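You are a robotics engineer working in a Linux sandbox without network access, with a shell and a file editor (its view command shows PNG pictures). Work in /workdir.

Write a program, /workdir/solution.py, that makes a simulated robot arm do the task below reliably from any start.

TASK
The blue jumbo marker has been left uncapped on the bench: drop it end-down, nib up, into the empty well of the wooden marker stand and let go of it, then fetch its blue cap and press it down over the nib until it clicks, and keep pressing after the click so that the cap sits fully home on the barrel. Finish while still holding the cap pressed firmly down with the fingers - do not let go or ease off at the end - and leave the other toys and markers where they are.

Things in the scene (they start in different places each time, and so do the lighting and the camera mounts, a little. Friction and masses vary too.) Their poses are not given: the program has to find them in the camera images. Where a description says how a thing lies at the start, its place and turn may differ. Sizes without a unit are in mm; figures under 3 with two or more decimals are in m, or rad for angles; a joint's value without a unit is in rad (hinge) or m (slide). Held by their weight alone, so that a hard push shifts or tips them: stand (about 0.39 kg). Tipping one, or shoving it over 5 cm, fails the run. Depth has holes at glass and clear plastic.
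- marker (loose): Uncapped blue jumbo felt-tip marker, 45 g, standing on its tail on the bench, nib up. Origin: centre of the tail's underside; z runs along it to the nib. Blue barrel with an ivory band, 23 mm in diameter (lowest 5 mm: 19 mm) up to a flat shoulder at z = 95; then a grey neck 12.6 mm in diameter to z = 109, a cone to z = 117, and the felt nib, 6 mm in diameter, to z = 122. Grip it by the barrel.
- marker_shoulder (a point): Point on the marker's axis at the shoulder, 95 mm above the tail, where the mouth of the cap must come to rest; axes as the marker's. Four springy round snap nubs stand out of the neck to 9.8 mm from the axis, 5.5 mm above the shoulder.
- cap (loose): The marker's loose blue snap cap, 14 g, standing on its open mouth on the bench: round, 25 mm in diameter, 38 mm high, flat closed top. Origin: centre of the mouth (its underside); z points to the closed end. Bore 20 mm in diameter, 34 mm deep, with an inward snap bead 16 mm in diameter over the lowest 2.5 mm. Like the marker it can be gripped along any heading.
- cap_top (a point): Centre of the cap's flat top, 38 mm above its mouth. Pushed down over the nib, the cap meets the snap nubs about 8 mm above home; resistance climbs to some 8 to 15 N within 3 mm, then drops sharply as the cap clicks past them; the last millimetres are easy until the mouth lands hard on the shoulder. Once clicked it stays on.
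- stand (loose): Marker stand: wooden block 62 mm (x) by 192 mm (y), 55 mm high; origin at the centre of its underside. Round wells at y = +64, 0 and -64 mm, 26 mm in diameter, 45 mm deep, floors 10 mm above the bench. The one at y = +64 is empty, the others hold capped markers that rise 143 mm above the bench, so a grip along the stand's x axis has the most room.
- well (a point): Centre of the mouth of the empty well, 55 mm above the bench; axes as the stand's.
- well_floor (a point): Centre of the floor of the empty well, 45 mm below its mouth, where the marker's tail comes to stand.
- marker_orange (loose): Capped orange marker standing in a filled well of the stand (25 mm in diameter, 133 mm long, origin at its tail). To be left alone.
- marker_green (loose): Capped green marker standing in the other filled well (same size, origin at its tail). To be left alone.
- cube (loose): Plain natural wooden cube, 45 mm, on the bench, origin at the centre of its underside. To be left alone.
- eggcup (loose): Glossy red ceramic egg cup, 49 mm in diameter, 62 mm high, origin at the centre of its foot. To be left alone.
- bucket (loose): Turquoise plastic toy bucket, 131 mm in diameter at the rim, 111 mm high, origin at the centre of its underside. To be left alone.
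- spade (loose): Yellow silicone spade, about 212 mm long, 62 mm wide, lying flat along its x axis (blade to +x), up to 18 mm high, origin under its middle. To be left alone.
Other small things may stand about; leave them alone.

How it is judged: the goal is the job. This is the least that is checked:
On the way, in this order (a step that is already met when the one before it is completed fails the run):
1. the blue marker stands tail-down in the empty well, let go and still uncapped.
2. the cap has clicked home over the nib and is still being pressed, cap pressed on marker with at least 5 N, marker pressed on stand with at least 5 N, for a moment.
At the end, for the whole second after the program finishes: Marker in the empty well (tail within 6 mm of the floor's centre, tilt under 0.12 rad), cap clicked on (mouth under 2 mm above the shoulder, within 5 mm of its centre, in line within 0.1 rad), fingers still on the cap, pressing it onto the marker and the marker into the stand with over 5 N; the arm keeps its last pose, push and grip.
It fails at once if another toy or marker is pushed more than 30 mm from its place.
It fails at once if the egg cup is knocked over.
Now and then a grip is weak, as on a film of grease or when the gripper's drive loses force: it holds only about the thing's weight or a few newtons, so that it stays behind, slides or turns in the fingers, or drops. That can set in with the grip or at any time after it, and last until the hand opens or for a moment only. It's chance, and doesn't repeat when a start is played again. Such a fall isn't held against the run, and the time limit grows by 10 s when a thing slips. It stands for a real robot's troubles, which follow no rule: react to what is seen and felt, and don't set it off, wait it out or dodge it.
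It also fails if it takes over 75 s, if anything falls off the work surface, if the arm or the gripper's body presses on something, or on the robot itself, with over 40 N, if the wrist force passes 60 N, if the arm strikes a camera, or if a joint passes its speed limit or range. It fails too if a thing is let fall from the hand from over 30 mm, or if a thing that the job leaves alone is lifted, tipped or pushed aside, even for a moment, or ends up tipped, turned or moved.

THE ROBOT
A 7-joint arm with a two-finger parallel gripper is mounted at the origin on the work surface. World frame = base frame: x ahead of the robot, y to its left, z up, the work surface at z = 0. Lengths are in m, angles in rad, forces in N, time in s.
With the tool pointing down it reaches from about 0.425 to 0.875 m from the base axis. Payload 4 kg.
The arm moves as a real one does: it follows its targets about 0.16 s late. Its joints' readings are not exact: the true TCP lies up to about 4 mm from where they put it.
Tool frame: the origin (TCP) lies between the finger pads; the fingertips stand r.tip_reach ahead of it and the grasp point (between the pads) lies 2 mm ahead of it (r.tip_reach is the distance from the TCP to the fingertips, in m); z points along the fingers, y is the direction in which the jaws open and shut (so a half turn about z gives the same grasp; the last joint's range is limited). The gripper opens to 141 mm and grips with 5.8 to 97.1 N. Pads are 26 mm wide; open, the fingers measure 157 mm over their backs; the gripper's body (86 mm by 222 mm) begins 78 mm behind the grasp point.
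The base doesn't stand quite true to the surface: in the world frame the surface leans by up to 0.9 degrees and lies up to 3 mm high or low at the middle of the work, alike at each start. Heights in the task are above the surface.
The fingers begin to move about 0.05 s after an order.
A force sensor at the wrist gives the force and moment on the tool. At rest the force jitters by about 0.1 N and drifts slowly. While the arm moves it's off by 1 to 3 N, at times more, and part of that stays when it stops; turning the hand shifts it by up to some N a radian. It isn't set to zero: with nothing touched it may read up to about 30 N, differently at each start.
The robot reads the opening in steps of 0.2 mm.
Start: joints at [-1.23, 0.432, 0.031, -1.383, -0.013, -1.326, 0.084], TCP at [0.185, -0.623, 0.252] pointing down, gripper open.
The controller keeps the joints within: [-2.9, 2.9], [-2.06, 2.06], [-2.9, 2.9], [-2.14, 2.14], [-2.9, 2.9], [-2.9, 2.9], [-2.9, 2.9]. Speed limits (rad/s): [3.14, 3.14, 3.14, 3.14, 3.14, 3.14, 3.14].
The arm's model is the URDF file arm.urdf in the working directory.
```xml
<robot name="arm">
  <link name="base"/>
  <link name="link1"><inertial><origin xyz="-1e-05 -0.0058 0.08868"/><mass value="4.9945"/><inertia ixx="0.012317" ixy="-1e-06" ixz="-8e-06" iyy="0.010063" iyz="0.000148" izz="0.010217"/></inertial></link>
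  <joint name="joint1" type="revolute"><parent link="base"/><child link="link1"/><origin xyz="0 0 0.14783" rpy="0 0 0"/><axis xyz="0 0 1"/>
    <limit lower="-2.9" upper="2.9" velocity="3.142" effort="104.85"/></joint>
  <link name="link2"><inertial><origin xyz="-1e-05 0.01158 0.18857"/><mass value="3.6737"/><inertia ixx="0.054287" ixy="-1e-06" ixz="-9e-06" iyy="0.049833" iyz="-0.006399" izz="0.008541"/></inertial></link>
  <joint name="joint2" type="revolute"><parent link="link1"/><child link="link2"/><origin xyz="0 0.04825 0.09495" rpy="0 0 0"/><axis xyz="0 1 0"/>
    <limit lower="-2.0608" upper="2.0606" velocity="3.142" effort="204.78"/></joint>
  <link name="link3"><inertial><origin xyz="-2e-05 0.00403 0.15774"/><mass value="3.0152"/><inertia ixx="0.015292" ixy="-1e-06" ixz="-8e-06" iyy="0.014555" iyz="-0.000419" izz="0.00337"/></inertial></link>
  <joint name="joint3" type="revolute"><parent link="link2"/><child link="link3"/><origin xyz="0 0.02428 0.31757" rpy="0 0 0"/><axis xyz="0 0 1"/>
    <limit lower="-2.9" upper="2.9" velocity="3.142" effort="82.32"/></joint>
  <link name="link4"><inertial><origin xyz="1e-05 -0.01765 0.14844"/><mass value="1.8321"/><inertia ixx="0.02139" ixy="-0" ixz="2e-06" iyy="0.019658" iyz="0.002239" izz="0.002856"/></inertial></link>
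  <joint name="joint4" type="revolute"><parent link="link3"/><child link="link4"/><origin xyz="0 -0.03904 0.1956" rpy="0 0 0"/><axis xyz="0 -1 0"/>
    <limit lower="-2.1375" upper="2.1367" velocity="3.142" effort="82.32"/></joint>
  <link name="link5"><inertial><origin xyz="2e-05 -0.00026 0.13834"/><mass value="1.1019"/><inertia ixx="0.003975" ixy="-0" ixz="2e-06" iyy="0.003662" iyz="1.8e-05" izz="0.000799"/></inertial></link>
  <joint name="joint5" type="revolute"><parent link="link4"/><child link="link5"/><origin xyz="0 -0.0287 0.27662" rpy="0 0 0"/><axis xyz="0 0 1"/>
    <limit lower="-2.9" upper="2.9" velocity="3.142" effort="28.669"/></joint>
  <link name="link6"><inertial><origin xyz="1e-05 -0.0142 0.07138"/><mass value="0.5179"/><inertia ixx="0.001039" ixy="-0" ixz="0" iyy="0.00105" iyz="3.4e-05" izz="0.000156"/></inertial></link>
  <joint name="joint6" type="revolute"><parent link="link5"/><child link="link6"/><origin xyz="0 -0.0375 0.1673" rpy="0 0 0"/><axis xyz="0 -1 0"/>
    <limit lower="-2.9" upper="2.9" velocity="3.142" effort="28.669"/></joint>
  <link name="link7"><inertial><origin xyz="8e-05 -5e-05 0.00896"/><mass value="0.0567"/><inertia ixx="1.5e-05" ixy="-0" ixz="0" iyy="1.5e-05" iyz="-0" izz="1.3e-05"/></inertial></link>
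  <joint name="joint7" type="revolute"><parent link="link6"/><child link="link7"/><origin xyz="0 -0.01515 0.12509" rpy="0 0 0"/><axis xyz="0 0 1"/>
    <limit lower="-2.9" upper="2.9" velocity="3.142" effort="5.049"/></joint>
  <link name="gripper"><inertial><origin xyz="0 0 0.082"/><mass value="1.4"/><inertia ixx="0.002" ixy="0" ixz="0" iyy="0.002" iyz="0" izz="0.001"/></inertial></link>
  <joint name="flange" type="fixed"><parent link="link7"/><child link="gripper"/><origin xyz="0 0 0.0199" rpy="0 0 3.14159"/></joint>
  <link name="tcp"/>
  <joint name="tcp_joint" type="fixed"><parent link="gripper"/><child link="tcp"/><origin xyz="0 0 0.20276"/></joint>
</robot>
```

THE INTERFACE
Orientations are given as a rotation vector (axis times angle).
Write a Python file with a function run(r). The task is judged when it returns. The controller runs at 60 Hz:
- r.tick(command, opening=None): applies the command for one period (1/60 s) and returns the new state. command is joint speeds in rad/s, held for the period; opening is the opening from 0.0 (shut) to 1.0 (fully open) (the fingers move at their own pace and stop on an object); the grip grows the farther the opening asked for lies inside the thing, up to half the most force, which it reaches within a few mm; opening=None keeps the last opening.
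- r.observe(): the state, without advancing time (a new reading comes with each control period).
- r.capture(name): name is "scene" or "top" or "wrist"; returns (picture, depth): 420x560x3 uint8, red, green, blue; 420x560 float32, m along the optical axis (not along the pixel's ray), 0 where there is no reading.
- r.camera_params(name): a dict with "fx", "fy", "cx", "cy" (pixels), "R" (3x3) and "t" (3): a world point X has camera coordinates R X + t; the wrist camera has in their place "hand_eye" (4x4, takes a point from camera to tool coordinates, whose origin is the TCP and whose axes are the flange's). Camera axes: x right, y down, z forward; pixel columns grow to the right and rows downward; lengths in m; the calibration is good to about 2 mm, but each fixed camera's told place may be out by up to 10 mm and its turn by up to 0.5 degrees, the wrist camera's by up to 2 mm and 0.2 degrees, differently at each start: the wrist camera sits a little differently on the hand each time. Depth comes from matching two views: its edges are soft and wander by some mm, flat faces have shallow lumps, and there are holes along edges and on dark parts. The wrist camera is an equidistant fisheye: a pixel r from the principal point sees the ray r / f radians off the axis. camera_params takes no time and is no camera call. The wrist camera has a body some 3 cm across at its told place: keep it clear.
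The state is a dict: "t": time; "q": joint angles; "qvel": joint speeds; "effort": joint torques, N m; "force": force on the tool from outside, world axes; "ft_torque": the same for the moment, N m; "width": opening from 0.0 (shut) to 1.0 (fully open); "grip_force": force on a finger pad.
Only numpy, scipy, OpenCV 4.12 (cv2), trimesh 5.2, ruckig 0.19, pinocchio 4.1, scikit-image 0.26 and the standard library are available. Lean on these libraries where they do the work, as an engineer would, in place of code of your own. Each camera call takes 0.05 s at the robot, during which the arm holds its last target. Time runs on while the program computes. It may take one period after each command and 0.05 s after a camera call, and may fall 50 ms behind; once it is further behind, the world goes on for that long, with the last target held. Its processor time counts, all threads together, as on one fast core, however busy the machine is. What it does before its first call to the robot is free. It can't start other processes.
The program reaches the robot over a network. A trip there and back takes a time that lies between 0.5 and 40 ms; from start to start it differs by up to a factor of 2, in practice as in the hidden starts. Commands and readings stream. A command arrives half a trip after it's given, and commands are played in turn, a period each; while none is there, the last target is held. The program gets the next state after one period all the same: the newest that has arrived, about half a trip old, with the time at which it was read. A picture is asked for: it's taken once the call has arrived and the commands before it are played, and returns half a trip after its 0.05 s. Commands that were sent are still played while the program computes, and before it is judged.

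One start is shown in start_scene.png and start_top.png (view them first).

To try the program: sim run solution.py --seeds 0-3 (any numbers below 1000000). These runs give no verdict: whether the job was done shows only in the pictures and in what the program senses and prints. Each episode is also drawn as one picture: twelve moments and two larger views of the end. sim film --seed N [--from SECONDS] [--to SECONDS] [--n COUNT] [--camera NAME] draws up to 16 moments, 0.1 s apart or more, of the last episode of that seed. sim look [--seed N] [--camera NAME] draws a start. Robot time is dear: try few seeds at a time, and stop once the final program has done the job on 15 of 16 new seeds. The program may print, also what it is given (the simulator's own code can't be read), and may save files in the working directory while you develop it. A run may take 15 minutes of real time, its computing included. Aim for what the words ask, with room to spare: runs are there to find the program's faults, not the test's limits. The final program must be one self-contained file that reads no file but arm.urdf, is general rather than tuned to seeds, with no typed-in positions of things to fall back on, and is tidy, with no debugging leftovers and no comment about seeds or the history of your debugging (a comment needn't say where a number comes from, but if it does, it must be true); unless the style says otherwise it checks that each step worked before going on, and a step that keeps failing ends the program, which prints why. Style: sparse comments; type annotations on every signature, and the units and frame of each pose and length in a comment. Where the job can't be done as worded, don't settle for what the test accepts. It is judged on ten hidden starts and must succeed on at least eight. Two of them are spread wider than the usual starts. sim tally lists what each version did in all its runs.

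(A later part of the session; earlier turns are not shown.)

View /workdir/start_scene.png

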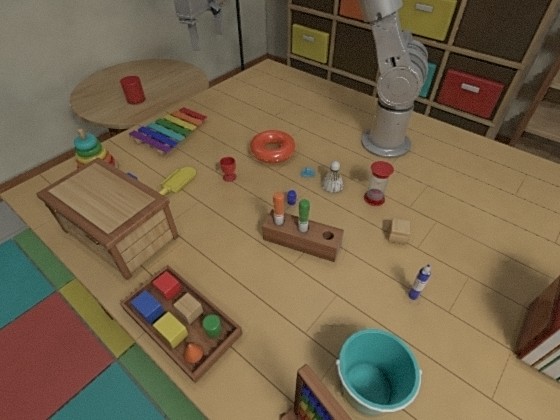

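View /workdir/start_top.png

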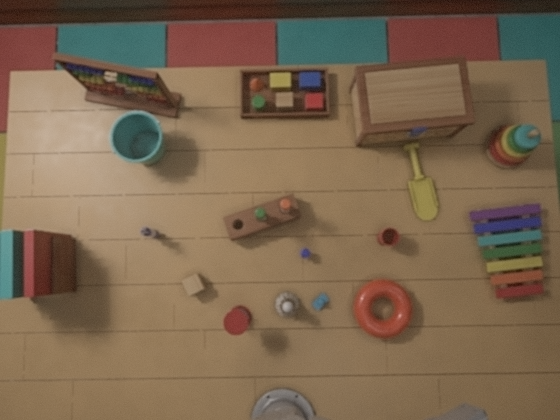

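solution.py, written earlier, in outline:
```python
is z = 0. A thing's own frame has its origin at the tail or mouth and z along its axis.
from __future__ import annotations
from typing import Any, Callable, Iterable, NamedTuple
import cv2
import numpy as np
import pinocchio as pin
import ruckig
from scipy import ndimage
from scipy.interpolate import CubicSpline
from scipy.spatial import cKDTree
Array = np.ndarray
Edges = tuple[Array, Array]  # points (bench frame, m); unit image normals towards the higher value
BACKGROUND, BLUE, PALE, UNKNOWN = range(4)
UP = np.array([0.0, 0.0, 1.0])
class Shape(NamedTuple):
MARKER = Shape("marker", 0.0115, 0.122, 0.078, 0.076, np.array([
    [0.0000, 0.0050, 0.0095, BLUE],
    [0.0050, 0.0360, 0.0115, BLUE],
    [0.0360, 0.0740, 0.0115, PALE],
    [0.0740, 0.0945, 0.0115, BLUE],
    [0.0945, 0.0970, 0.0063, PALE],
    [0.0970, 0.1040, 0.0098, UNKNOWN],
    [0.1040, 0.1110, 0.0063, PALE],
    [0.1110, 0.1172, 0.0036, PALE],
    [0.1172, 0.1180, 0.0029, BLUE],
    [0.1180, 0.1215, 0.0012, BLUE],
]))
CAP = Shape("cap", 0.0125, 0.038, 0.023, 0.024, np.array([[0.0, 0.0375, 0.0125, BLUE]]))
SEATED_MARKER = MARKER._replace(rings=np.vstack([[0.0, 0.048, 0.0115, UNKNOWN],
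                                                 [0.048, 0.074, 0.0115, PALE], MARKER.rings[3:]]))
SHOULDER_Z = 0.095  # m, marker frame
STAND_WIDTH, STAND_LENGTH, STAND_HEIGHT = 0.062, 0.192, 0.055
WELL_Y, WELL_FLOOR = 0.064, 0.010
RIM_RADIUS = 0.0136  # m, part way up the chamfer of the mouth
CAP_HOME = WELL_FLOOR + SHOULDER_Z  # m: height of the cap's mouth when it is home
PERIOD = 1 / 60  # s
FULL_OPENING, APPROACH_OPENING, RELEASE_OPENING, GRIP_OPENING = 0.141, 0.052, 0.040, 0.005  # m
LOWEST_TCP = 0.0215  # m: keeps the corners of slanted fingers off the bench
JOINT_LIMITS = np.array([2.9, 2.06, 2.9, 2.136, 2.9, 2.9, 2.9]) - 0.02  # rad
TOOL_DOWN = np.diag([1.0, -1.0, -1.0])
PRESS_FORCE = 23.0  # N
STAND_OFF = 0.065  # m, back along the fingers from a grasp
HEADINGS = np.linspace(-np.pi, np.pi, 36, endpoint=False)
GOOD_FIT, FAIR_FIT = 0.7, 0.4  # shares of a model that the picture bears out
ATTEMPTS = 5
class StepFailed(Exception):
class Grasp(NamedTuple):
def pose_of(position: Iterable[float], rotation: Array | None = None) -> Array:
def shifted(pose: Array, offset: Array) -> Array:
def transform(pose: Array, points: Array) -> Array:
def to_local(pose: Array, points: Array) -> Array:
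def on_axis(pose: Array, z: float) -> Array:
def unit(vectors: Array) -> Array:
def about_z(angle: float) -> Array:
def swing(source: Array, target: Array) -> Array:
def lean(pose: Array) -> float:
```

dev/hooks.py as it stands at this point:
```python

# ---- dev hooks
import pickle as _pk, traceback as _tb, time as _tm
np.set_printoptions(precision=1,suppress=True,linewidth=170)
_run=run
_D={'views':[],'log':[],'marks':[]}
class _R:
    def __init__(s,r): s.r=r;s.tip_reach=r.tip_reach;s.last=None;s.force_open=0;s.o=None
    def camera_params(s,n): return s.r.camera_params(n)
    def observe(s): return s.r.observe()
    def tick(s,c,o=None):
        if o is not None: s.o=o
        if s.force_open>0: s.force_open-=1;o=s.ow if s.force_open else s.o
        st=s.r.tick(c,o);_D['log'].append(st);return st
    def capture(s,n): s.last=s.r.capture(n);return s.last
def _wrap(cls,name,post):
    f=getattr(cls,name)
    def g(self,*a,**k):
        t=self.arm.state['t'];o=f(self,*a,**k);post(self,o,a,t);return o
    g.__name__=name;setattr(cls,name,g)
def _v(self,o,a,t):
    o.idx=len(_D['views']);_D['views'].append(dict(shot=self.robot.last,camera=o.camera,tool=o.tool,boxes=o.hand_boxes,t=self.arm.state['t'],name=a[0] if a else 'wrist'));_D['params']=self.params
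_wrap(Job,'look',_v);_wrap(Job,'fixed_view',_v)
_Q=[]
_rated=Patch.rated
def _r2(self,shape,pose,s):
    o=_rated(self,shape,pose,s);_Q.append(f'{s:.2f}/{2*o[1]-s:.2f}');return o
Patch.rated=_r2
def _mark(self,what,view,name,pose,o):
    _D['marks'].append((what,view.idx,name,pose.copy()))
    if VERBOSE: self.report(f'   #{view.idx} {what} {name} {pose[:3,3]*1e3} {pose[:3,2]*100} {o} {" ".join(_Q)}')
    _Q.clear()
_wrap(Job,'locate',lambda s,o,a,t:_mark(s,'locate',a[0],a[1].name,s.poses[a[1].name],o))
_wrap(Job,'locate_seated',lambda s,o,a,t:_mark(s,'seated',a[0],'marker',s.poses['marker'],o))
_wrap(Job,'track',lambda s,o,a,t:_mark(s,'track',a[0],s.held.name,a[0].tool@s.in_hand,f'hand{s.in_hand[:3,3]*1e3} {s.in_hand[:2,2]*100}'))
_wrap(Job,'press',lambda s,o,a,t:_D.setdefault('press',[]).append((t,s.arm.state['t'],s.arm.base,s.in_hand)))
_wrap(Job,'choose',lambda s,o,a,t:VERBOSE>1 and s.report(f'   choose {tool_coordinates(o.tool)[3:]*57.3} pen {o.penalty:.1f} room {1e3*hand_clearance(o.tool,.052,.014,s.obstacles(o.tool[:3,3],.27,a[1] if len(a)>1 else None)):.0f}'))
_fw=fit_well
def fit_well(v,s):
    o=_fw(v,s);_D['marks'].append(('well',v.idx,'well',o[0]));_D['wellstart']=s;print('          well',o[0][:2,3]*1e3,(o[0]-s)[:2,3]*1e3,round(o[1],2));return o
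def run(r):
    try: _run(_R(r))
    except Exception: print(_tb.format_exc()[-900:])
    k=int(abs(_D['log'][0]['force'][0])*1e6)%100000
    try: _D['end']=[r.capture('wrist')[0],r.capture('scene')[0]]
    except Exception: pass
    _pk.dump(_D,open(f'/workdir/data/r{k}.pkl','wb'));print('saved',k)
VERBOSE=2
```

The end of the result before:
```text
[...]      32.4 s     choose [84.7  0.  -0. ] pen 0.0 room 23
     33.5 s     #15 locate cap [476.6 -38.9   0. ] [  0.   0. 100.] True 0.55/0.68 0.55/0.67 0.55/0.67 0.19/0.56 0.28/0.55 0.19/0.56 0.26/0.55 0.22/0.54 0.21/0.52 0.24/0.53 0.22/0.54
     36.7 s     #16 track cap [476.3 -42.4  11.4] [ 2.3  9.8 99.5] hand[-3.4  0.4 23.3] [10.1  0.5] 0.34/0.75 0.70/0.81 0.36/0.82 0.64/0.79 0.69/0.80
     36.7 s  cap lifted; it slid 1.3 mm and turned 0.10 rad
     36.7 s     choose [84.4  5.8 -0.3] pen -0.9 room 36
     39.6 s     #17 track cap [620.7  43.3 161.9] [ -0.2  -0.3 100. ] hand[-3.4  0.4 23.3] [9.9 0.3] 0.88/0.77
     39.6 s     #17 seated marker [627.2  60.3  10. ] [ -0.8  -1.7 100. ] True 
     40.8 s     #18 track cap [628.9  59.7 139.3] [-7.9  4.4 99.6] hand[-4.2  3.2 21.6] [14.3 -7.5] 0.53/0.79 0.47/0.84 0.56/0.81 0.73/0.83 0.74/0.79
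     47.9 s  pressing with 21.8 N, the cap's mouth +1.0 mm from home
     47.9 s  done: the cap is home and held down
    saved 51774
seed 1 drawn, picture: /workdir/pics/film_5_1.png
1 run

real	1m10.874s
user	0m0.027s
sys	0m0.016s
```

```bash
cd /workdir; cat > dev/show.py <<'E'
import sys,pickle;sys.path.insert(0,'/workdir')
from solution import *
np.set_printoptions(precision=2,suppress=True,linewidth=170)
def load(k):
    D=pickle.load(open(f'/workdir/data/r{k}.pkl','rb'));D['lens']={n:Lens(p) for n,p in D['params'].items()};return D
def view(D,i):
    w=D['views'][i];v=View(D['lens'][w['name']],w['shot'],w['camera']);v.tool=w['tool'];v.hand_boxes=w['boxes'];v.rgb=w['shot'][0];return v
def tile(v,name,pose,txt,size=380):
    if name=='well':P=transform(pose,.013*circle(24));c=pose[:3,3];n=121
    else:
        sh=MARKER if name=='marker' else CAP;P=blue_edges(v,sh,pose)[0];c=on_axis(pose,sh.length/2);n=(121 if lean(pose)<.3 else 211) if sh is MARKER else 91
    c=v.project(c).round();z=size/n
    im=cv2.resize(cv2.getRectSubPix(v.rgb[...,::-1].copy(),(n,n),tuple(map(float,c))),(size,size),interpolation=cv2.INTER_CUBIC)
    for q in v.project(P): cv2.circle(im,tuple(np.round((q-c+n/2)*z-.5).astype(int)),1,(0,255,255),-1)
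    cv2.putText(im,txt,(4,16),0,.55,(255,255,255),1);return im
def grid(ims,n=4):
    ims=ims+[ims[0]*0]*(-len(ims)%n);cv2.imwrite('/workdir/m.png',np.vstack([np.hstack(ims[i:i+n]) for i in range(0,len(ims),n)]))
def trace(D,t0,t1,base=None,step=6):
    class R:
        def observe(s):return D['log'][0]
    a=Arm(R());L=[s for s in D['log'] if t0<=s['t']<=t1]
    if base is not None:a.base=base
    for s in L[::step]:print(round(s['t'],2),a.forward(s['q'])[:3,3]*1e3,s['force']-L[0]['force'],round(s['width']*141,1),round(s['grip_force'],1))
if __name__=='__main__':
    D=load(sys.argv[1]);sel=[int(x) for x in sys.argv[2:]]
    grid([tile(view(D,i),n,p,f'{i} {w}') for w,i,n,p in D['marks'] if not sel or i in sel])
E
python dev/show.py 51774; cd /workdir; PYTHONPATH=dev python -c "
from show import *
D=load(51774);t0,t1,b,h=D['press'][0];trace(D,t0-2,t1,b,9);print();trace(D,16,20,b,12)"
```

View /workdir/m.png

View /workdir/pics/film_5_1.png

```text
Traceback (most recent call last):
  File "<string>", line 2, in <module>
    from show import *
  File "/workdir/dev/show.py", line 2, in <module>
    from solution import *
  File "/workdir/solution.py", line 11, in <module>
    import cv2
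ModuleNotFoundError: No module named 'cv2'
```

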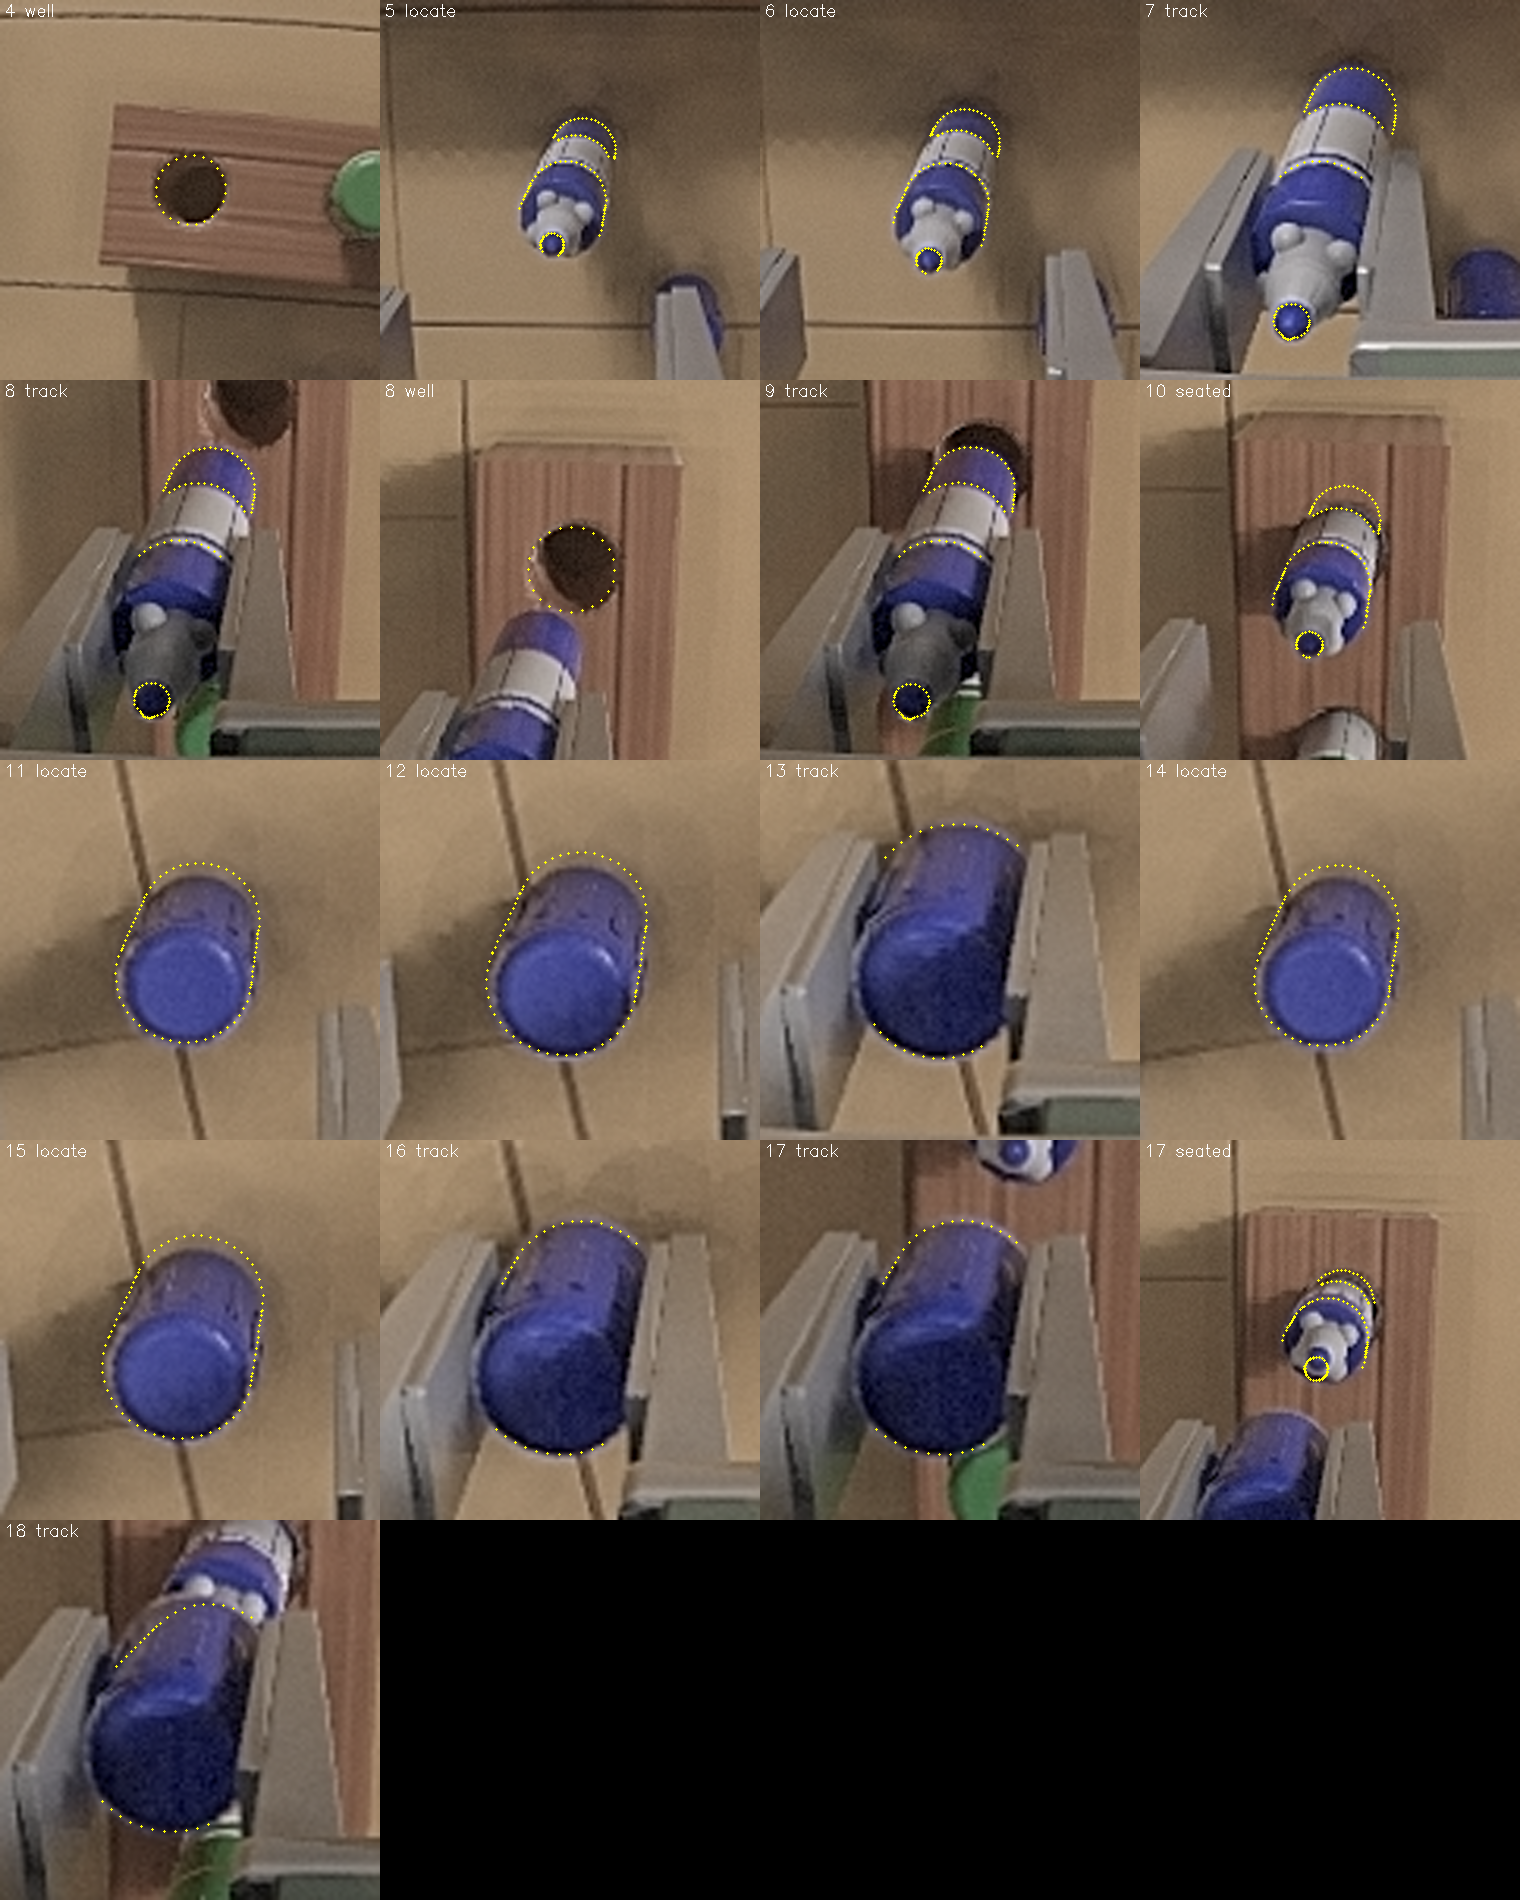

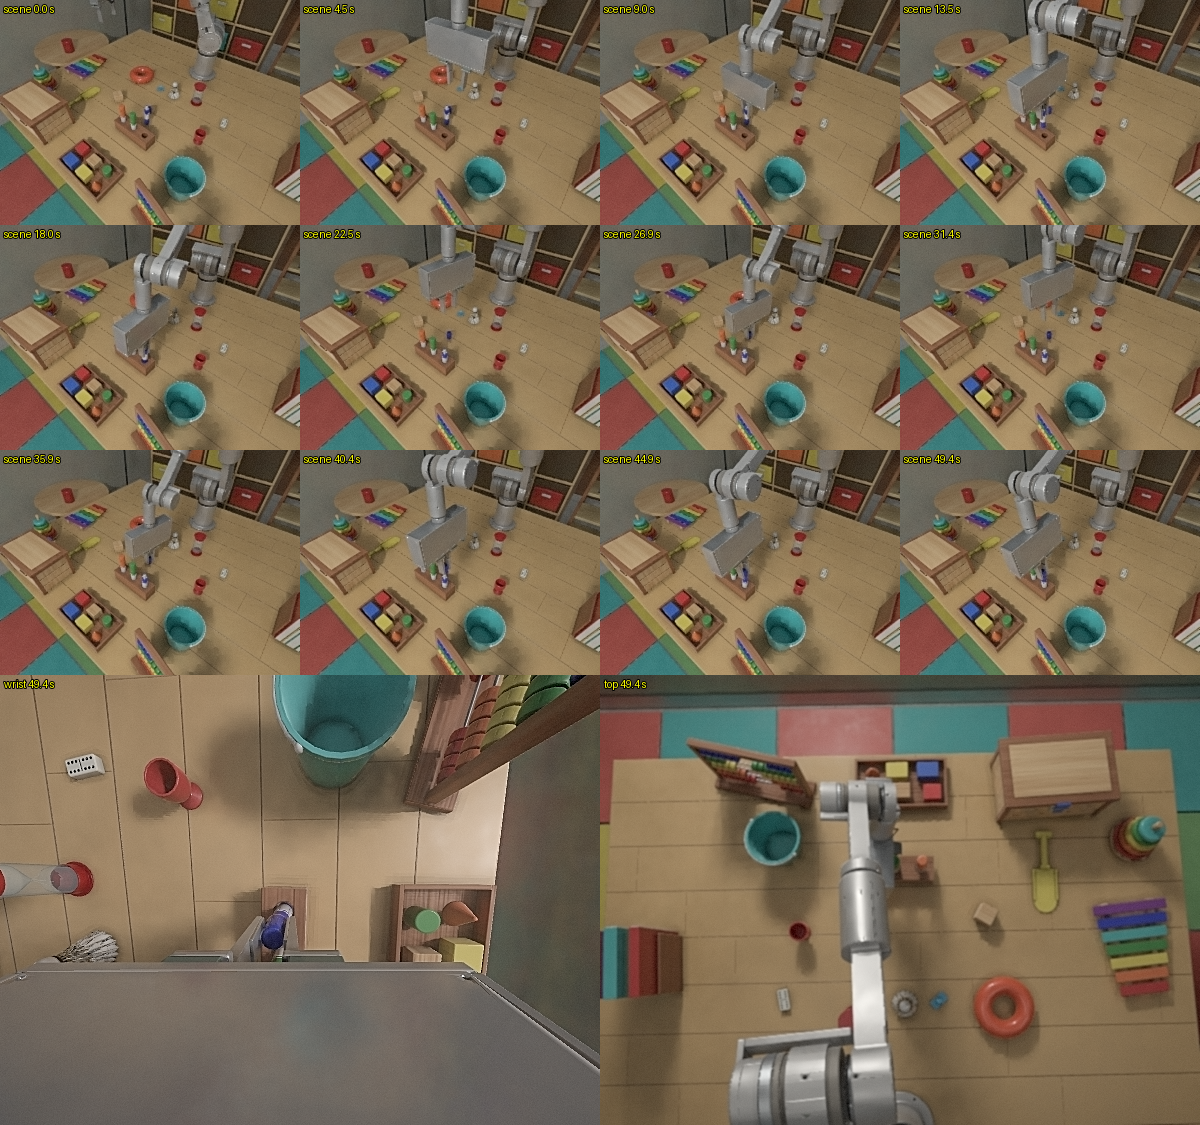

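```bash
cd /workdir; cat > dev/t1.py <<'E'
from show import *
D=load(51774);t0,t1,b,h=D['press'][0];trace(D,t0-2,t1,b,9);print();trace(D,16,20,b,15)
M={i:p for w,i,n,p in D['marks'] if n=='cap'}
V={i:view(D,i) for i in M}
H=np.linalg.inv(V[13].tool)@shifted(M[12],.012*UP)
for lo,hi,r in [(0,.0375,.0125),(0,.035,.0125),(.001,.035,.012),(.0015,.036,.012),(.002,.035,.012),(.001,.036,.0117),(.003,.036,.012)]:
    sh=CAP._replace(rings=np.array([[lo,hi,r,BLUE]]));print(lo,hi,r)
    for i in (11,12,13,16,17,18):
        if i<13:
            p,s=fit_shape(V[i],sh,M[i],[.01,.01,0,0,0,0]);H=np.linalg.inv(V[13].tool)@shifted(p,.012*UP);q,s2=fit_shape(V[i],sh,p,[.01,.01,0,.2,.2,0]);print('  ',i,p[:2,3]*1e3,round(s,2),q[:2,2]*100,round(s2,2))
        else:
            p,s=fit_shape(V[i],sh,V[i].tool@H,[.0003,.0003,.005,.2,.2,0],.023);q=np.linalg.inv(V[i].tool)@p;print('  ',i,(q-H)[:3,3]*1e3,q[:2,2]*100,round(s,2))
v=V[12];im=v.rgb[190:260,215:285,::-1];B=np.clip(v.blueness[190:260,215:285]+128,0,255).astype(np.uint8)
e=D['end'][0][200:300,190:290,::-1]
cv2.imwrite('m.png',np.hstack([cv2.resize(x,(560,560),interpolation=cv2.INTER_CUBIC) for x in(im,np.dstack([B]*3),e)]))
E
python dev/t1.py
```

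View /workdir/m.png

```text
40.88 [625.72  61.01 161.15] [0. 0. 0.] 24.7 48.6
41.02 [624.49  59.18 159.15] [ 0.11  0.6  -0.33] 24.7 48.5
41.17 [624.6   56.13 156.92] [ 0.34 -0.52 -0.29] 24.7 48.5
41.33 [625.1   51.29 155.75] [0.28 0.24 0.04] 24.7 48.5
41.48 [625.01  53.83 155.52] [-0.23 -0.74  0.87] 24.7 48.5
41.62 [624.5   59.48 154.52] [ 0.23  0.53 -0.42] 24.7 48.5
41.77 [625.09  58.3  153.46] [ 0.09 -0.38  0.18] 24.7 48.5
41.92 [626.21  58.88 152.24] [ 0.24 -0.41  0.49] 24.7 48.5
42.08 [625.52  58.46 149.79] [-0.28 -0.67  0.34] 24.7 48.5
42.23 [625.08  57.75 147.54] [-0.21 -0.52  0.29] 24.7 48.5
42.38 [624.89  57.31 145.56] [ 0.11 -0.22  0.18] 24.7 48.5
42.52 [624.84  57.2  143.7 ] [ 0.4   0.06 -0.07] 24.7 48.5
42.67 [624.79  56.99 142.32] [-0.2  -0.11 -0.05] 24.7 48.5
42.83 [625.15  56.78 141.02] [-0.12 -0.58 -0.41] 24.7 48.5
42.98 [625.52  57.46 139.44] [ 0.   -0.28 -0.25] 24.7 48.5
43.12 [625.69  58.07 139.08] [-0.48 -0.32 -0.16] 24.7 48.5
43.27 [625.67  58.46 139.03] [-0.3  -0.33 -0.15] 24.7 48.5
43.42 [625.68  58.65 139.05] [-0.13 -0.25 -0.2 ] 24.7 48.5
43.58 [625.76  58.74 138.77] [-0.11 -0.3  -0.15] 24.7 48.5
43.73 [625.67  58.74 137.91] [ 0.01 -0.51 -0.44] 24.7 48.5
43.88 [625.68  58.7  137.04] [ 0.18 -0.65  0.01] 24.7 48.5
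44.02 [625.81  58.69 136.22] [ 0.33 -0.45  0.95] 24.7 48.5
44.17 [626.19  58.76 135.67] [ 0.73 -0.46  2.1 ] 24.7 48.5
44.33 [626.18  58.74 134.9 ] [ 0.62 -0.5   3.57] 24.7 48.5
44.48 [626.25  58.75 134.33] [ 0.47 -0.31  6.29] 24.7 48.6
44.62 [626.47  58.92 133.98] [ 0.41 -0.47  8.8 ] 24.7 48.6
44.77 [626.77  59.06 133.68] [ 0.14 -0.24 10.37] 24.7 48.6
44.92 [626.73  59.11 132.88] [-0.2  -0.17  4.61] 24.7 48.6
45.08 [625.3   58.79 129.59] [ 0.33 -0.68  0.56] 24.7 48.6
45.23 [625.9   58.52 129.33] [ 0.41 -1.12  3.25] 24.7 48.6
45.38 [626.46  57.96 129.17] [ 0.8  -0.81  6.77] 24.7 48.6
45.52 [627.03  57.   128.95] [ 0.7  -0.88  8.98] 24.7 48.6
45.67 [627.7   55.26 128.7 ] [ 0.74 -0.69 10.97] 24.7 48.6
45.83 [628.22  54.95 128.55] [ 0.94 -1.17 13.16] 24.7 48.6
45.98 [628.64  54.89 128.44] [ 0.82 -1.08 15.3 ] 24.7 48.6
46.12 [628.97  54.9  128.36] [ 0.58 -0.89 16.58] 24.7 48.6
46.27 [629.18  54.88 128.28] [ 0.37 -1.21 18.06] 24.7 48.6
46.42 [629.38  54.88 128.24] [ 0.36 -0.85 19.07] 24.7 48.6
46.58 [629.53  54.91 128.22] [ 0.16 -1.3  20.07] 24.7 48.6
46.73 [629.6   54.89 128.19] [ 0.24 -1.23 20.66] 24.7 48.6
46.88 [629.66  54.91 128.16] [ 0.21 -1.01 21.24] 24.7 48.6
47.02 [629.72  54.88 128.14] [ 0.1  -1.09 21.68] 24.7 48.6
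47.17 [629.76  54.91 128.16] [ 0.01 -0.98 21.61] 24.7 48.6
47.33 [629.76  54.93 128.13] [ 0.11 -1.03 21.66] 24.7 48.6
47.48 [629.81  54.92 128.16] [ 0.15 -1.   21.66] 24.7 48.6
47.62 [629.78  54.93 128.17] [ 0.1  -0.97 21.67] 24.7 48.6
47.77 [629.75  54.91 128.15] [ 0.05 -0.85 21.59] 24.7 48.6
47.92 [629.77  54.9  128.14] [ 0.17 -1.   21.69] 24.7 48.6

16.01 [627.15  59.52 141.13] [0. 0. 0.] 22.1 48.5
16.26 [626.88  59.24 139.45] [0.1  0.31 0.16] 22.1 48.5
16.51 [627.01  59.57 136.9 ] [-0.11 -0.11  0.07] 22.1 48.5
16.76 [627.03  60.21 134.02] [-0.03  0.1   0.58] 22.1 48.5
17.01 [626.99  60.71 131.  ] [0.08 0.   0.47] 22.1 48.5
17.26 [627.01  60.66 127.99] [-0.04  0.08  0.26] 22.1 48.5
17.51 [627.01  60.77 125.03] [ 0.45  0.12 -0.05] 22.1 48.5
17.76 [627.16  60.67 121.01] [0.21 0.57 0.51] 22.1 48.5
18.01 [627.    60.77 111.33] [-0.02  0.31  0.15] 22.1 48.5
18.26 [627.05  60.95 101.4 ] [0.89 0.1  0.67] 22.1 48.5
18.51 [627.04  60.97  95.32] [-0.09  0.15  0.45] 22.1 48.5
18.76 [627.08  60.94  92.86] [ 0.42 -0.11  0.43] 22.1 48.5
19.01 [627.08  60.92  90.33] [ 0.32 -0.18  0.39] 22.1 48.5
19.26 [627.16  60.55  89.36] [ 0.39 -0.44  0.77] 25.8 0.0
19.51 [627.21  60.43  89.29] [ 0.54 -0.32  0.96] 36.2 0.0
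19.76 [627.05  60.41  89.2 ] [ 0.39 -0.3   0.84] 39.9 0.0
0 0.0375 0.0125
   11 [476.3  -39.23] 0.54 [3.77 7.67] 0.81
   12 [476.38 -38.93] 0.56 [3.79 8.45] 0.78
   13 [-2.53 -0.24 -1.6 ] [10.87  1.65] 0.74
   16 [-2.36 -0.22 -0.42] [10.15  1.53] 0.71
   17 [-2.52  0.5  -0.43] [10.98 -1.97] 1.0
   18 [-2.01 -1.51 -0.62] [8.81 6.6 ] 0.54
0 0.035 0.0125
   11 [475.96 -40.29] 0.63 [2.91 5.21] 0.82
   12 [475.95 -40.13] 0.63 [2.56 5.64] 0.79
   13 [-1.57  0.25 -0.88] [ 6.75 -0.63] 0.75
   16 [-1.26  0.26  0.37] [ 5.43 -0.71] 0.72
   17 [-1.42  0.8   0.33] [ 6.26 -3.39] 0.94
   18 [-1.41 -0.78 -0.08] [6.21 3.44] 0.55
0.001 0.035 0.012
   11 [476.27 -40.97] 0.91 [1.72 0.88] 0.93
   12 [476.31 -40.86] 0.74 [0.28 0.96] 0.74
   13 [-0.28  0.48 -0.09] [ 1.37 -2.19] 0.75
   16 [0.04 0.52 1.04] [-0.02 -2.44] 0.73
   17 [0.08 0.69 0.99] [-0.19 -3.12] 0.82
   18 [-1.03  2.27  0.23] [ 4.52 -9.68] 0.67
0.0015 0.036 0.012
   11 [476.4  -40.58] 0.87 [2.08 1.65] 0.91
   12 [476.42 -40.43] 0.79 [0.71 2.1 ] 0.76
   13 [-0.6   0.35 -0.01] [ 2.71 -1.51] 0.71
   16 [-0.29  0.42  1.07] [ 1.41 -1.91] 0.74
   17 [-0.31  0.63  1.06] [ 1.5  -2.77] 0.88
   18 [-1.22  1.44  0.34] [ 5.39 -6.15] 0.61
0.002 0.035 0.012
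   11 [476.29 -40.94] 0.89 [ 1.48 -0.19] 0.93
   12 [476.3  -40.76] 0.76 [-0.14 -0.16] 0.74
   13 [ 0.09  0.69 -0.11] [-0.28 -3.02] 0.7
   16 [0.45 0.7  0.97] [-1.78 -3.2 ] 0.75
   17 [0.44 0.82 0.92] [-1.75 -3.65] 0.88
   18 [-0.77  2.    0.25] [ 3.41 -8.58] 0.64
0.001 0.036 0.0117
   11 [476.51 -40.98] 0.84 [0.68 0.31] 0.86
   12 [476.49 -40.77] 0.79 [-0.66  0.72] 0.83
   13 [-0.15  0.3   0.17] [ 0.81 -1.47] 0.71
   16 [0.17 0.51 1.27] [-0.53 -2.45] 0.71
   17 [0.18 0.47 1.29] [-0.59 -2.17] 0.79
   18 [-0.92  2.12  0.43] [ 4.06 -9.06] 0.71
0.003 0.036 0.012
   11 [476.42 -40.59] 0.89 [1.67 0.32] 0.91
   12 [476.49 -40.36] 0.72 [0.15 0.58] 0.73
   13 [-0.08  0.55  0.07] [ 0.45 -2.37] 0.7
   16 [0.25 0.7  1.18] [-0.91 -3.13] 0.73
   17 [0.27 0.85 1.14] [-1.02 -3.73] 0.88
   18 [-0.85  1.56  0.4 ] [ 3.78 -6.7 ] 0.62
```

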